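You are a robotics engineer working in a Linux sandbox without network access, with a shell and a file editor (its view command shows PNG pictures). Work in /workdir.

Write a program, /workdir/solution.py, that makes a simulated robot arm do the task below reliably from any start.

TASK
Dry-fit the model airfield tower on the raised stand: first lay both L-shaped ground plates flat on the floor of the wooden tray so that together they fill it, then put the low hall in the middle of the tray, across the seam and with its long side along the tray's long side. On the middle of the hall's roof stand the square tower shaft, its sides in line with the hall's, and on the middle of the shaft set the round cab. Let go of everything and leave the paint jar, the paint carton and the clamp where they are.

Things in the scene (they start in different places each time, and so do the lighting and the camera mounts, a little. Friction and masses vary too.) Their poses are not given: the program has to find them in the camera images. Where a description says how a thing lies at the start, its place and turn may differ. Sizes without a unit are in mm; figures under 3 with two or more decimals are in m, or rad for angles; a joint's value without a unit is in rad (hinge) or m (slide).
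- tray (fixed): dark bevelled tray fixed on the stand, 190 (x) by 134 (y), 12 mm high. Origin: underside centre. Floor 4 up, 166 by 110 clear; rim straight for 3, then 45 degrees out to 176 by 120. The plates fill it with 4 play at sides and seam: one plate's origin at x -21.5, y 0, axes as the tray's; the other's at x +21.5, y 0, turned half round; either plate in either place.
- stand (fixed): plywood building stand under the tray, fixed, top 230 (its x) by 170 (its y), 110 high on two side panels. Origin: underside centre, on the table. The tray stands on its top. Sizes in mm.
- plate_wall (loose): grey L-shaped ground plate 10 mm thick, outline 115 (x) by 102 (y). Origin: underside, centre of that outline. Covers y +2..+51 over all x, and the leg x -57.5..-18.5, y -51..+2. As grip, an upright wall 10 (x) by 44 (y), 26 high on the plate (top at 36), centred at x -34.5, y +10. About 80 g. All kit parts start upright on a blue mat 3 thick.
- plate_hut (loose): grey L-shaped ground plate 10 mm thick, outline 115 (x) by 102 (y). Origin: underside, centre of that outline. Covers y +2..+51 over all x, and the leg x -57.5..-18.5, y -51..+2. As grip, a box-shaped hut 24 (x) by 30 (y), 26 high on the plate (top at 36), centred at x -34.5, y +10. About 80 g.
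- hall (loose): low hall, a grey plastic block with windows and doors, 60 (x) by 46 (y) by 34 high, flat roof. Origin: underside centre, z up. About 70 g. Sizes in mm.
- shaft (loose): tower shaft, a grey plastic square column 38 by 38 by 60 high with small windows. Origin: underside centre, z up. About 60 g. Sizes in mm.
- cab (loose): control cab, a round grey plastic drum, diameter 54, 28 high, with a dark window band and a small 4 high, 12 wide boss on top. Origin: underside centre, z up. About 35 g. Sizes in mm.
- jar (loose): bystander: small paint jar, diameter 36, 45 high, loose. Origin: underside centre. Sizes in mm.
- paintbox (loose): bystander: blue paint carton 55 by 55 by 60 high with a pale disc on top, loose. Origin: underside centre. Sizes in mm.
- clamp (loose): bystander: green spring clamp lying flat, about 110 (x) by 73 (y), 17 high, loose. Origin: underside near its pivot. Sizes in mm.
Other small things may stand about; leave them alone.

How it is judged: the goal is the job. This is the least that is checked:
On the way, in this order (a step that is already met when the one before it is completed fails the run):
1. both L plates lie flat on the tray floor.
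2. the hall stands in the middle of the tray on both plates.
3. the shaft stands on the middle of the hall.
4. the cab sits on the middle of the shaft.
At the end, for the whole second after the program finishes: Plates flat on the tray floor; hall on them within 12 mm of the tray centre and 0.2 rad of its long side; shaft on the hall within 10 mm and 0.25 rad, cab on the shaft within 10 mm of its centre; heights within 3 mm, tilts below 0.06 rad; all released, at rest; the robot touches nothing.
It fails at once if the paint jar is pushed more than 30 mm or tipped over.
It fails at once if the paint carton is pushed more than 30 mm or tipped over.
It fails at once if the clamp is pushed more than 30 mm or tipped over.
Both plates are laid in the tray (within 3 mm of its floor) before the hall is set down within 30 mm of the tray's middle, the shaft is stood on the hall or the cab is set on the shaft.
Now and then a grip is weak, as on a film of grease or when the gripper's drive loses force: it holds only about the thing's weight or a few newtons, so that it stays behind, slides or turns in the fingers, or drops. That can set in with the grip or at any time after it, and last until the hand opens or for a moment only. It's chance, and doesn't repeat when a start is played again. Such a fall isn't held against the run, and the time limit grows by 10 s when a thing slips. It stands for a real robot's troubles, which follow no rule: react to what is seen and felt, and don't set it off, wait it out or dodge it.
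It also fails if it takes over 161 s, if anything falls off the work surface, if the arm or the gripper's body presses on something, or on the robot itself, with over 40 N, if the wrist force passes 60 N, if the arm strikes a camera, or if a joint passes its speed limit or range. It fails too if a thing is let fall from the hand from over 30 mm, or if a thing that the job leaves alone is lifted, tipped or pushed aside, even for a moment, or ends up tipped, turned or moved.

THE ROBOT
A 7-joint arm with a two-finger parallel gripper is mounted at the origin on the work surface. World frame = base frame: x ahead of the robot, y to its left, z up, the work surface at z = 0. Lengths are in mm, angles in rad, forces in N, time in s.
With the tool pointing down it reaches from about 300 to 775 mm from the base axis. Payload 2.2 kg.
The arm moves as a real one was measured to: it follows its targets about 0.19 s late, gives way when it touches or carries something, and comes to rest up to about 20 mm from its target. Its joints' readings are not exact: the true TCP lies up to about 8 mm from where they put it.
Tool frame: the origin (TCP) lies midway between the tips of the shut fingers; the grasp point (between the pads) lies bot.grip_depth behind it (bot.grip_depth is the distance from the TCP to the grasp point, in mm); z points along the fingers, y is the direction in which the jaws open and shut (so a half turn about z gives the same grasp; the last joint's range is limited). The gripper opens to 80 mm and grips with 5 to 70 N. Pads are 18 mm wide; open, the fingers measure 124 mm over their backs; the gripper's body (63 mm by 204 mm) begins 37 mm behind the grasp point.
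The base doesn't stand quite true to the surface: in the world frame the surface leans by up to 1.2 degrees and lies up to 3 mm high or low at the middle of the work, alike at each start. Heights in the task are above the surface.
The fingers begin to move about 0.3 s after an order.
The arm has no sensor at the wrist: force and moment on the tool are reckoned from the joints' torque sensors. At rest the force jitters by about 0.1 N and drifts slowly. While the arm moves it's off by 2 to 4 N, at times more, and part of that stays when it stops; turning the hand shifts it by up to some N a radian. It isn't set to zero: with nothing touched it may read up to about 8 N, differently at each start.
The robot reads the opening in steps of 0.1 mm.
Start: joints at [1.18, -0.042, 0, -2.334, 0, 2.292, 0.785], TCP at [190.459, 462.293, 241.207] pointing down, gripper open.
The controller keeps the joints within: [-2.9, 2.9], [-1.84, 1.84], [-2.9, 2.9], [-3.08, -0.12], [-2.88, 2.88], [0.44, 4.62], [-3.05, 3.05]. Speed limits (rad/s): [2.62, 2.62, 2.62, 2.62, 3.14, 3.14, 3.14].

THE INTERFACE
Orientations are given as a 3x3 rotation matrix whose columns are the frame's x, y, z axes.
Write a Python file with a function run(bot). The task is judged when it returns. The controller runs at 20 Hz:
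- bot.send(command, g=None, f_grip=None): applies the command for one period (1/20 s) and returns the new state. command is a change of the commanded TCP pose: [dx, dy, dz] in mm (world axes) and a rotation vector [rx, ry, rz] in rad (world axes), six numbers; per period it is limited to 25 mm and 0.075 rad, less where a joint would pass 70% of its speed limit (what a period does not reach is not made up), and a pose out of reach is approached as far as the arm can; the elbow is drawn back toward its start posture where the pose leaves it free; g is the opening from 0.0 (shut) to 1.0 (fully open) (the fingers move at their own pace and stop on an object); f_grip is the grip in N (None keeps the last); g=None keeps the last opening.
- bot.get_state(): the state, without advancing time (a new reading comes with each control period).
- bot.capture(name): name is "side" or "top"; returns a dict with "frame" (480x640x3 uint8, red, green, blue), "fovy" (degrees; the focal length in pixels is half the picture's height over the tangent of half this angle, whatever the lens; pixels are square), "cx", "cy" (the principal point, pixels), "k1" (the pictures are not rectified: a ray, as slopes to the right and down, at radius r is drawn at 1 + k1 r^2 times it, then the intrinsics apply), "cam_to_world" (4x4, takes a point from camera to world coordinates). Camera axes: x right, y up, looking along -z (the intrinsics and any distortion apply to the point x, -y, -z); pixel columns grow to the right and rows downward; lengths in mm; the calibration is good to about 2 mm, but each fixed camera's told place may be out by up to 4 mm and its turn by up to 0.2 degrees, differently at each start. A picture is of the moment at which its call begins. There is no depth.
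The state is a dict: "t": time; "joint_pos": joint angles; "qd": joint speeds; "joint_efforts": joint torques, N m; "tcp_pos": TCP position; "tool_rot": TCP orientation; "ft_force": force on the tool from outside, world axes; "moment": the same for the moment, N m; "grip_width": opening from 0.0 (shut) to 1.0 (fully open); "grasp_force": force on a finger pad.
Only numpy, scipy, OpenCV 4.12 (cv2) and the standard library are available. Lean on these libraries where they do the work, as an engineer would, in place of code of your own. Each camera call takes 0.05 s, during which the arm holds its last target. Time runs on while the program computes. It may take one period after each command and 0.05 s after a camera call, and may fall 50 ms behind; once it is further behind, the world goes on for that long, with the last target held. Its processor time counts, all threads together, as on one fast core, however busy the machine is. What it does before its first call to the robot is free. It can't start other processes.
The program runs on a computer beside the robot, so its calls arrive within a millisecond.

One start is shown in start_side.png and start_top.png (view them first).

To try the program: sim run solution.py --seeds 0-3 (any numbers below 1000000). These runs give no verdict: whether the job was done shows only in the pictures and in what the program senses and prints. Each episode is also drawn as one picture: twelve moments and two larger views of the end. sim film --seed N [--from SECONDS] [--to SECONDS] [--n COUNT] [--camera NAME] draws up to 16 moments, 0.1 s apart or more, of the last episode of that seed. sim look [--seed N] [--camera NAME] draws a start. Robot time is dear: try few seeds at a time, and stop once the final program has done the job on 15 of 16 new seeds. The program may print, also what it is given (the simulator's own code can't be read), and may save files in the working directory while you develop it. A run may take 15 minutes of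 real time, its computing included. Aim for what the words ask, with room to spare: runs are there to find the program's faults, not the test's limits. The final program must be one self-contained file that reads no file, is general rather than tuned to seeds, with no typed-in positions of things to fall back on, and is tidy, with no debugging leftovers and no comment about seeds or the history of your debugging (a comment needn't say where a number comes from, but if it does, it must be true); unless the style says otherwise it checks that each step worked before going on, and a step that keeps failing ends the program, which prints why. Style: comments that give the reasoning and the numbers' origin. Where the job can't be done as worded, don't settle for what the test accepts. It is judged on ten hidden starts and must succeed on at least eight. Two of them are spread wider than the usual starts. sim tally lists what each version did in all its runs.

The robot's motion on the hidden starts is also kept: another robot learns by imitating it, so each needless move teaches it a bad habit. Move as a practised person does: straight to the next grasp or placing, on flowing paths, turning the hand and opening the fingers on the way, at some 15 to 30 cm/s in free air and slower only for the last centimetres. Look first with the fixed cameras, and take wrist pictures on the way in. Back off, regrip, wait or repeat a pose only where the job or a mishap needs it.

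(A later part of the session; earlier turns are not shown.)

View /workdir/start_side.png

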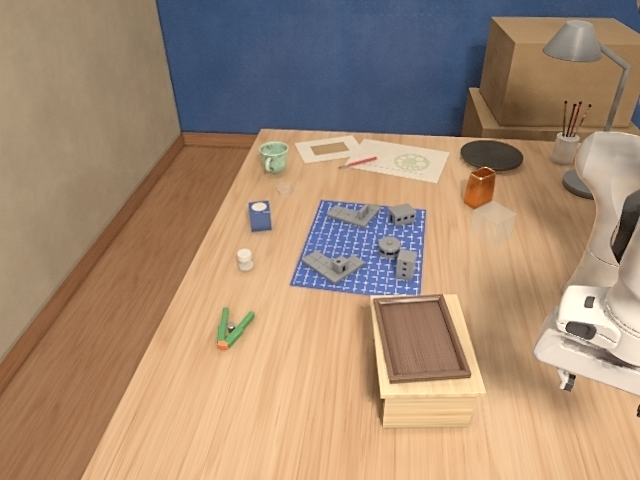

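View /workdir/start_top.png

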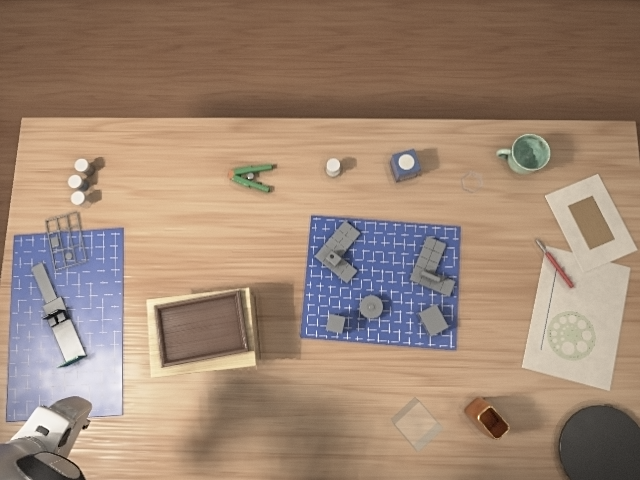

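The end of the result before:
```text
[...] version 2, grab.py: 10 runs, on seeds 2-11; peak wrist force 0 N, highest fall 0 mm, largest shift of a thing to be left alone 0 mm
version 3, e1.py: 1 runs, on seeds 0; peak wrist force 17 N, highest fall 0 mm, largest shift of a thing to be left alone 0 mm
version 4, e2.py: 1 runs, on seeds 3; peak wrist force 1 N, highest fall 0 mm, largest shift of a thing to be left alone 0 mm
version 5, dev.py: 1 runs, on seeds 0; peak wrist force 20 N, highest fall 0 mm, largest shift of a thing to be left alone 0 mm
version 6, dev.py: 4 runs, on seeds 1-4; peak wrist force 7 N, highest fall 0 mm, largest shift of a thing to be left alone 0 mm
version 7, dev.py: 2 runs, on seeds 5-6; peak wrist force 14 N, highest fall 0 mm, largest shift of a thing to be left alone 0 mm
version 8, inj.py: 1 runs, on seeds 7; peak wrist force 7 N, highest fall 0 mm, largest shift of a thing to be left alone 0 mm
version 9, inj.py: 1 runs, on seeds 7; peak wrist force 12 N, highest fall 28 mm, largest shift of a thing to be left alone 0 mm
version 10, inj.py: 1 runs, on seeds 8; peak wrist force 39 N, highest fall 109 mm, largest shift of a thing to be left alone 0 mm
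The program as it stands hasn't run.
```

View /workdir/start_top.png

View /workdir/start_side.png

```bash
cd /workdir && cat dv.py t1.py grab.py; python3 - <<'E'
from dv import *
L=getlog('17715_264')
for t,n in L['notes']: print('%.1f'%t,n if n[0]!='choice' else n[:3]+(n[3].round(1),))
E
```

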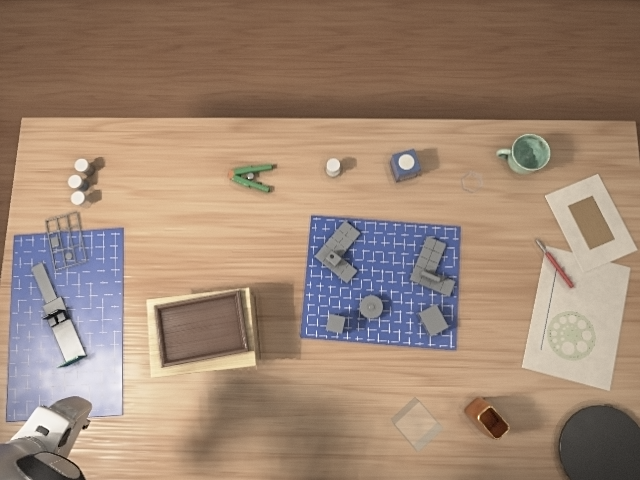

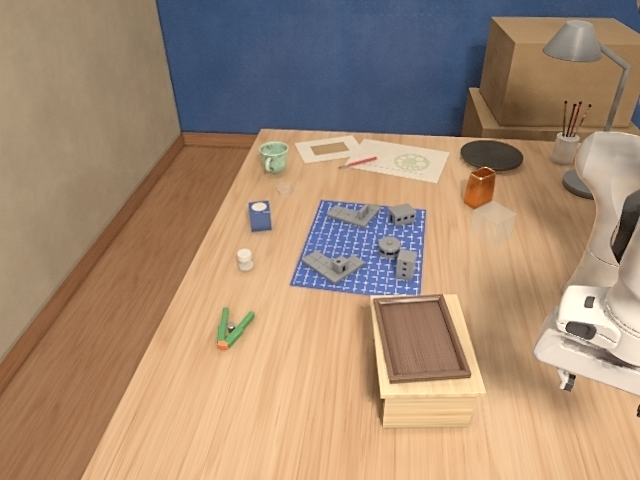

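```text
import pickle,glob,time
from lib import *
np.set_printoptions(linewidth=200,precision=2,suppress=True)
def load(): return [pickle.load(open(f,'rb')) for f in sorted(glob.glob('data/g*.pk'))]
def overlay(v,items,c,half=(80,80),k=4,covers=(),greys=()):
    c=v.project(np.array(c,float)).round().astype(int); 
    M=np.array([[k,0,-k*(c[0]-half[0])],[0,k,-k*(c[1]-half[1])]],float)
    im=cv2.warpAffine(v.rgb[...,::-1].copy(),M,(2*half[0]*k,2*half[1]*k),flags=cv2.INTER_CUBIC)
    for n,T in items:
        e=Edges(v,n,T,2,covers,greys)
        if e.count:
          for p,r in zip(e.px,e.rim):
            q=M@np.r_[p,1]; cv2.circle(im,tuple((q*16).astype(int)),14,(0,0,255) if r else (0,255,255),-1,cv2.LINE_AA,4)
    return im
def sheet(ims,n,name='z'):
    while len(ims)%n: ims.append(ims[0]*0)
    cv2.imwrite('pics/%s.png'%name,np.vstack([np.hstack(ims[i:i+n]) for i in range(0,len(ims),n)]))
DH=[(0,333,0),(0,0,-np.pi/2),(0,316,np.pi/2),(82.5,0,np.pi/2),(-82.5,384,-np.pi/2),(0,0,np.pi/2),(88,0,np.pi/2)]
def fk(q):
    T=np.eye(4);F=[]
    for (a,d,al),t in zip(DH,q):
        T=T@frame(rot_of([al,0,0]),[a,0,0])@pose(0,0,d,t);F.append(T)
    T=T@pose(0,0,219.2,-np.pi/4)
    return T,np.array([np.r_[np.cross(f[:3,2],T[:3,3]-f[:3,3]),f[:3,2]] for f in F]).T
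import lib,sys
from scipy.optimize import least_squares
ALL={**SHAPES,'BODY':BODY,'FINGER':FINGER,'LIMB':LIMB,'STAND':STAND,'RIM':RIM}
def mkview(t):
    rgb,T,grey,focal,centre,k1=t
    v=View(dict(frame=rgb,fovy=50,cx=0,cy=0,k1=k1,cam_to_world=np.eye(4))); v.T,v.grey,v.focal,v.centre=T,grey,focal,centre; return v
def getlog(tag): return pickle.load(open(sorted(glob.glob('data/r*%s*.pk'%tag))[-1],'rb'))
def fitpic(f,k=5,half=(40,34)):
    t,n,v,T,c,g,guess=f; v=mkview(v); c=[(ALL[a],b) for a,b in c]; g=[(ALL[a],b) for a,b in g]
    im=overlay(v,[(n,T)],apply(T,[0,0,15]),half,k,c,g); cv2.putText(im,'%.1f %s'%(t,n),(4,16),0,.55,(0,255,0),2); return im
from dv import *
import lib as vis
ims=[];i2=[]
def dbg(scores,fits): print('  sc',np.array(scores),'|',*np.array([[f[1] for f in r] for r in fits]))
vis.DBG=dbg
for d in load():
    top,side=View(d['top'][0]),View(d['side'][0])
    t=time.time(); th,mat=survey(top,side); print('t %.2f'%(time.time()-t),top.grey,side.grey,difference(top.T,top.told)*[1,1,1,57,57,57])
    it=list(th.items())
    for v in (top,side):
        ims.append(overlay(v,it,th['tray'][:3,3],(60,45),4)); i2.append(overlay(v,it,np.mean([T[:3,3] for n,T in it[1:]],0),(80,70),3))
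sheet(ims,4);sheet(i2,4,'y')
import numpy as np, pickle, time, os
def run(bot):
    s=bot.get_state()
    d={'s':s,'gd':bot.grip_depth}
    for n in ('top','side'):
        d[n]=[bot.capture(n) for i in range(2)]
    k=len(os.listdir('/workdir/data'))
    pickle.dump(d,open('/workdir/data/g%d_%d.pk'%(time.time()*1000,os.getpid()),'wb'))
0.0 ('choice', np.float64(6.426793176788937), 'plate_wall', array([ 614.7, -297.3,   23. ,   -0. ,   -0. ,    0.2]))
6.2 ('gripped', 'plate_wall', 9.704347826086957, 34.758174419403076, array([ 0.42,  0.66,  1.64, -0.  , -0.  ,  0.  ]))
8.6 ('sight', 'plate_wall', np.float64(0.46622452457762825), array([ 1.77, -7.53,  0.  ,  0.01,  0.  , -0.28]))
10.2 ('down', 'plate_wall', array([ 2.39,  0.45, -0.99,  0.12, -0.46, -0.02]))
10.2 ('sight', 'plate_wall', np.float64(0.5590637972441789), array([ 0.07, -0.22,  0.  , -0.03, -0.  , -0.18]))
10.6 ('choice', np.float64(5.308459052841203), 'plate_hut', array([ 688.9, -136.1,   23. ,   -0. ,    0. ,   -0.2]))
13.2 ('check', 'plate_wall', np.float64(0.6641658927099502), np.float32(0.9959585), array([0.42, 1.09]), 'off', array([ 1.74, -2.64]), np.float64(-0.5016833311254277))
13.6 ('gripped', 'plate_hut', 29.63478260869565, 34.78685259819031, array([-0.43,  0.97,  2.54, -0.  ,  0.  , -0.  ]))
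18.3 ('still', 'plate_wall', np.float64(0.5142729511882199), np.float32(0.9973132))
18.3 ('still', 'hall', np.float64(0.6921976125161734), np.float32(0.9810962))
18.3 ('still', 'shaft', np.float64(0.6613079029017198), np.float32(0.9554166))
18.3 ('still', 'cab', np.float64(0.7425869729047466), np.float32(0.92521274))
18.3 ('fits', [(0.51, 124, 1), (0.3, 114, 1), (0.0, 3, 1)])
18.3 ('loose', np.float64(0.5089112407733318), np.float64(0.5194798134222925), np.float64(3.6095369642680595))
18.3 ('found', 'plate_hut', np.float64(0.5089112407733318), array([573.96, 157.14, 124.  ]), array([ 0.,  0., 10.]))
18.3 ('built', ['plate_wall'])
18.3 ('choice', np.float64(3.158890684537692), 'plate_hut', array([601. , 180.8, 144. ,  -0. ,   0. ,  -0.6]))
22.0 ('check', 'plate_wall', np.float64(0.4380142968639784), np.float32(0.99704283), array([ 0.09, -0.89]), 'off', array([ 1.32, -2.58]), np.float64(-0.07450497042368692))
22.4 ('gripped', 'plate_hut', 23.686956521739134, 34.77994501590729, array([-0.81, -0.54,  2.1 , -0.  ,  0.  ,  0.  ]))
23.8 ('sight', 'plate_hut', np.float64(0.3276216601383189), array([-5.88, -0.52,  5.43,  0.01, -0.01,  1.27]))
25.1 ('down', 'plate_hut', array([ 0.27, -0.69, 14.58, -0.17, -0.23,  0.2 ]))
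25.1 ('sight', 'plate_hut', np.float64(0.38499502837326693), array([ 3.98, -1.33,  0.  , -0.  , -0.01, -0.35]))
27.3 ('down', 'plate_hut', array([ 0.75,  0.23,  5.86, -0.01, -0.29, -0.16]))
27.3 ('sight', 'plate_hut', np.float64(0.39325736052785976), array([ 0.19,  0.49, -0.  , -0.01, -0.01, -0.33]))
29.9 ('still', 'plate_wall', np.float64(0.5844226833705705), np.float32(0.9992071))
29.9 ('still', 'hall', np.float64(0.6731090614347549), np.float32(0.9843304))
29.9 ('still', 'shaft', np.float64(0.6627390911254891), np.float32(0.96297145))
29.9 ('still', 'cab', np.float64(0.7442579014601655), np.float32(0.9202721))
29.9 ('fits', [(0.48, 114, 1), (0.48, 114, 1), (0.39, 124, 1)])
29.9 ('loose', np.float64(0.4848759852247291), np.float64(0.484118141241051), np.float64(2.953628226781788))
29.9 ('found', 'plate_hut', np.float64(0.4848759852247291), array([557.05, 207.26, 114.  ]), array([-0., -0., 10.]))
29.9 ('built', ['plate_wall', 'plate_hut'])
29.9 ('choice', np.float64(4.334736147530195), 'hall', array([ 456.2, -210. ,   22.3,   -0. ,   -0. ,    1.5]))
33.2 ('check', 'plate_hut', np.float64(0.5415802803277239), np.float32(0.9678668), array([-0.05, -0.03]), 'off', array([3.79, 0.87]), np.float64(-0.8765284463328862))
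33.6 ('gripped', 'hall', 45.60000000000001, 34.878090620040894, array([-0.25,  0.62,  0.88,  0.01,  0.  ,  0.01]))
38.5 ('still', 'plate_wall', np.float64(0.5444456647358545), np.float32(0.95705783))
38.5 ('still', 'plate_hut', np.float64(0.46574463220921564), np.float32(0.96125394))
38.5 ('still', 'shaft', np.float64(0.6628386328128664), np.float32(0.95638007))
38.5 ('still', 'cab', np.float64(0.7340327854519442), np.float32(0.925201))
38.5 ('fits', [(0.39, 124, 1), (0.29, 124, -1), (0.25, 124, 0), (0.23, 114, -1), (0.2, 114, 1), (0.19, 114, 0)])
38.5 ('loose', np.float64(0.3903196779917749), np.float64(0.3920061433618617), np.float64(1.3255713525209671))
38.5 ('found', 'hall', np.float64(0.3903196779917749), array([545.8 , 195.11, 124.  ]), array([-0.,  0., 10.]))
38.5 ('built', ['plate_wall', 'plate_hut', 'hall'])
38.5 ('choice', np.float64(2.0885626113657856), 'hall', array([545.8, 195.1, 138. ,  -0. ,  -0. ,   1.8]))
42.6 ('check', 'plate_hut', np.float64(0.507505694722204), np.float32(0.95531654), array([-0.09, -0.31]), 'off', array([3.41, 0.67]), np.float64(-0.9891721770418522))
43.0 ('gripped', 'hall', 45.60000000000001, 34.79563772678375, array([-0.62, -0.27,  1.56, -0.  ,  0.  , -0.  ]))
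45.0 ('sight', 'hall', np.float64(0.38702210613387533), array([-0.33, -1.14,  0.  , -0.  , -0.  , -0.24]))
46.0 ('down', 'hall', array([ 1.17, -0.97, -0.14, -0.07, -0.07, -0.05]))
46.0 ('sight', 'hall', np.float64(0.37140353620029753), array([ 0.38,  0.54, -0.  , -0.01, -0.  , -0.06]))
46.5 ('choice', np.float64(1.9940870791838474), 'shaft', array([505.4, -60.5,  33. ,  -0. ,  -0. ,   1.5]))
48.9 ('check', 'hall', np.float64(0.3771129455656655), 1.0, array([-0.03,  0.69]), 'off', array([ 0.49, -1.47]), np.float64(-0.5749778597177617))
49.4 ('gripped', 'shaft', 37.66956521739131, 34.78351414203644, array([-0.74,  0.8 ,  2.  ,  0.  ,  0.  , -0.  ]))
53.0 ('still', 'plate_wall', np.float64(0.6100477012343106), np.float32(0.9990379))
53.0 ('still', 'plate_hut', np.float64(0.6056432072683238), np.float32(0.95855296))
53.0 ('still', 'hall', np.float64(0.39634229061838255), 1.0)
53.0 ('still', 'cab', np.float64(0.7633641055422415), np.float32(0.893372))
53.0 ('fits', [(0.5, 0, 0), (0.34, 0, 1), (0.32, 0, -1), (0.0, 158, 1), (0.0, 124, 1), (0.0, 3, 1)])
53.0 ('loose', np.float64(0.3371551815561658), np.float64(0.3718858450924286), np.float64(6.345836919294448))
53.0 ('found', 'shaft', np.float64(0.5028082488596644), array([597.57,  41.48,  19.  ]), array([ 2.15, -9.77, -0.  ]))
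53.0 ('built', ['plate_wall', 'plate_hut', 'hall', 'shaft'])
57.9 ('check', 'hall', np.float64(0.38999982991312904), 1.0, array([-0.01, -0.01]), 'off', array([ 0.38, -1.52]), np.float64(-0.6078808680236504))
58.4 ('gripped', 'shaft', 37.56521739130435, 34.84724164009094, array([ 0.73, -0.5 ,  1.93,  0.  , -0.  ,  0.  ]))
62.5 ('down', 'shaft', array([ 3.35,  0.28,  6.28, -0.41, -0.2 , -0.3 ]))
63.8 ('glance', 'shaft', np.float64(0.6249252877154005), True, np.float32(0.9504515), array([ 2.02, -7.5 , -0.  , -0.  , -0.  , -0.16]))
63.8 ('choice', np.float64(1.9098490233781888), 'shaft', array([ 482. , -255. ,   33. ,   -0. ,   -0. ,    1.6]))
66.1 ('check', 'hall', np.float64(0.3865552335158728), 1.0, array([-0.02,  0.08]), 'off', array([ 0.45, -1.49]), np.float64(-0.6499910677875451))
66.5 ('gripped', 'shaft', 37.56521739130435, 34.849222898483276, array([-1.51,  0.14,  2.89, -0.01,  0.01,  0.  ]))
67.9 ('down', 'shaft', array([ -0.51,  -0.07, -12.67,  -0.21,   0.07,   0.  ]))
68.3 ('choice', np.float64(1.782285450615176), 'shaft', array([ 482. , -255. ,   33. ,   -0. ,   -0. ,    1.6]))
69.0 ('check', 'hall', np.float64(0.3876177162901369), 1.0, array([0.06, 0.02]), 'off', array([ 0.48, -1.55]), np.float64(-0.45381873313935145))
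69.5 ('gripped', 'shaft', 37.56521739130435, 34.93560075759888, array([ 1.98, -1.35, -1.66, -0.01, -0.01, -0.  ]))
71.9 ('sight', 'shaft', np.float64(0.37092662090405865), array([-0.37, -0.09, -0.  , -0.  ,  0.01, -0.1 ]))
72.9 ('down', 'shaft', array([ 0.69, -0.02,  0.45,  0.06, -0.  ,  0.13]))
72.9 ('sight', 'shaft', np.float64(0.36772900065805375), array([ 0.76, -0.44,  0.  , -0.  ,  0.  , -0.01]))
73.3 ('choice', np.float64(2.451104287910326), 'cab', array([ 518.4, -138.1,   12. ,   -0. ,   -0. ,    1.5]))
76.1 ('check', 'shaft', np.float64(0.3902844599893398), np.float32(0.9993137), array([-0.27,  1.87]), 'off', array([0.93, 1.58]), np.float64(-1.0862598375070196))
76.5 ('gripped', 'cab', 53.11304347826087, 34.927956643514335, array([-0.17,  0.98,  2.56, -0.  ,  0.  , -0.  ]))
80.5 ('still', 'plate_wall', np.float64(0.5998170664911492), np.float32(0.9990588))
80.5 ('still', 'plate_hut', np.float64(0.6100607093660627), np.float32(0.9585059))
80.5 ('still', 'hall', np.float64(0.33064042565566204), 1.0)
80.5 ('still', 'shaft', np.float64(0.4084135366200121), np.float32(0.9979437))
80.5 ('fits', [(0.49, 0, 1), (0.46, 0, -1), (0.23, 0, 0), (0.15, 158, 1), (0.12, 158, -1), (0.09, 158, 0)])
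80.5 ('loose', np.float64(0.48529652791143213), np.float64(0.56762331052081), np.float64(11.199119239915614))
80.5 ('found', 'cab', np.float64(0.52762331052081), array([519.15,  57.36,   9.26]), array([-0.59, -0.42,  9.97]))
80.5 ('built', ['plate_wall', 'plate_hut', 'hall', 'shaft'])
80.5 ('choice', np.float64(859.4781596263505), 'cab', array([518.2,  56.7,  25.2,   0. ,  -0.1,   0.8]))
83.1 ('glance', 'cab', np.float64(0.3107963816520101), False, np.float32(1.0748274e-10), array([ -8.6 , -93.25,  -0.  ,  -0.04,   0.06,   0.  ]))
83.2 ('glance', 'cab', np.float64(0.3208920255636533), False, np.float32(8.720041e-11), array([ -8.46, -93.39,  -0.  ,  -0.04,   0.06,   0.  ]))
84.9 ('still', 'plate_wall', np.float64(0.5987120297124536), np.float32(0.99903834))
84.9 ('still', 'plate_hut', np.float64(0.6153870822243209), np.float32(0.95820975))
84.9 ('still', 'hall', np.float64(0.32960295815366397), 1.0)
84.9 ('still', 'shaft', np.float64(0.4083786557822689), np.float32(0.9978026))
84.9 ('fits', [(0.54, 7, 1)])
84.9 ('loose', np.float64(0.5426385419038193), np.float64(0.544460357430541), np.float64(3.3978476485983435))
84.9 ('found', 'cab', np.float64(0.5426385419038193), array([519.21,  57.18,   9.26]), array([-0.59, -0.42,  9.97]))
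84.9 ('built', ['plate_wall', 'plate_hut', 'hall', 'shaft'])
84.9 ('choice', np.float64(859.4962460488777), 'cab', array([518.3,  56.5,  25.2,   0. ,  -0.1,   0.8]))
86.7 ('glance', 'cab', np.float64(0.2996208114023169), False, np.float32(1.3567426e-10), array([ -8.75, -93.77,  -0.  ,  -0.04,   0.06,   0.01]))
86.8 ('glance', 'cab', np.float64(0.3182493071600527), False, np.float32(7.51693e-11), array([ -8.99, -94.43,  -0.  ,  -0.04,   0.06,   0.01]))
88.5 ('still', 'plate_wall', np.float64(0.6018534821975744), np.float32(0.9989543))
88.5 ('still', 'plate_hut', np.float64(0.6065768420197007), np.float32(0.9584901))
88.5 ('still', 'hall', np.float64(0.3286099768641863), 1.0)
88.5 ('still', 'shaft', np.float64(0.4097741383803382), np.float32(0.99790066))
88.5 ('fits', [(0.57, 7, 1)])
88.5 ('loose', np.float64(0.5658228003890216), np.float64(0.5727004191197761), np.float64(5.899157369513535))
88.5 ('found', 'cab', np.float64(0.5658228003890216), array([519.07,  57.27,   9.26]), array([-0.59, -0.41,  9.97]))
88.5 ('built', ['plate_wall', 'plate_hut', 'hall', 'shaft'])
88.5 ('choice', np.float64(862.7319998073456), 'cab', array([518.1,  56.6,  25.2,   0. ,  -0.1,   1. ]))
```

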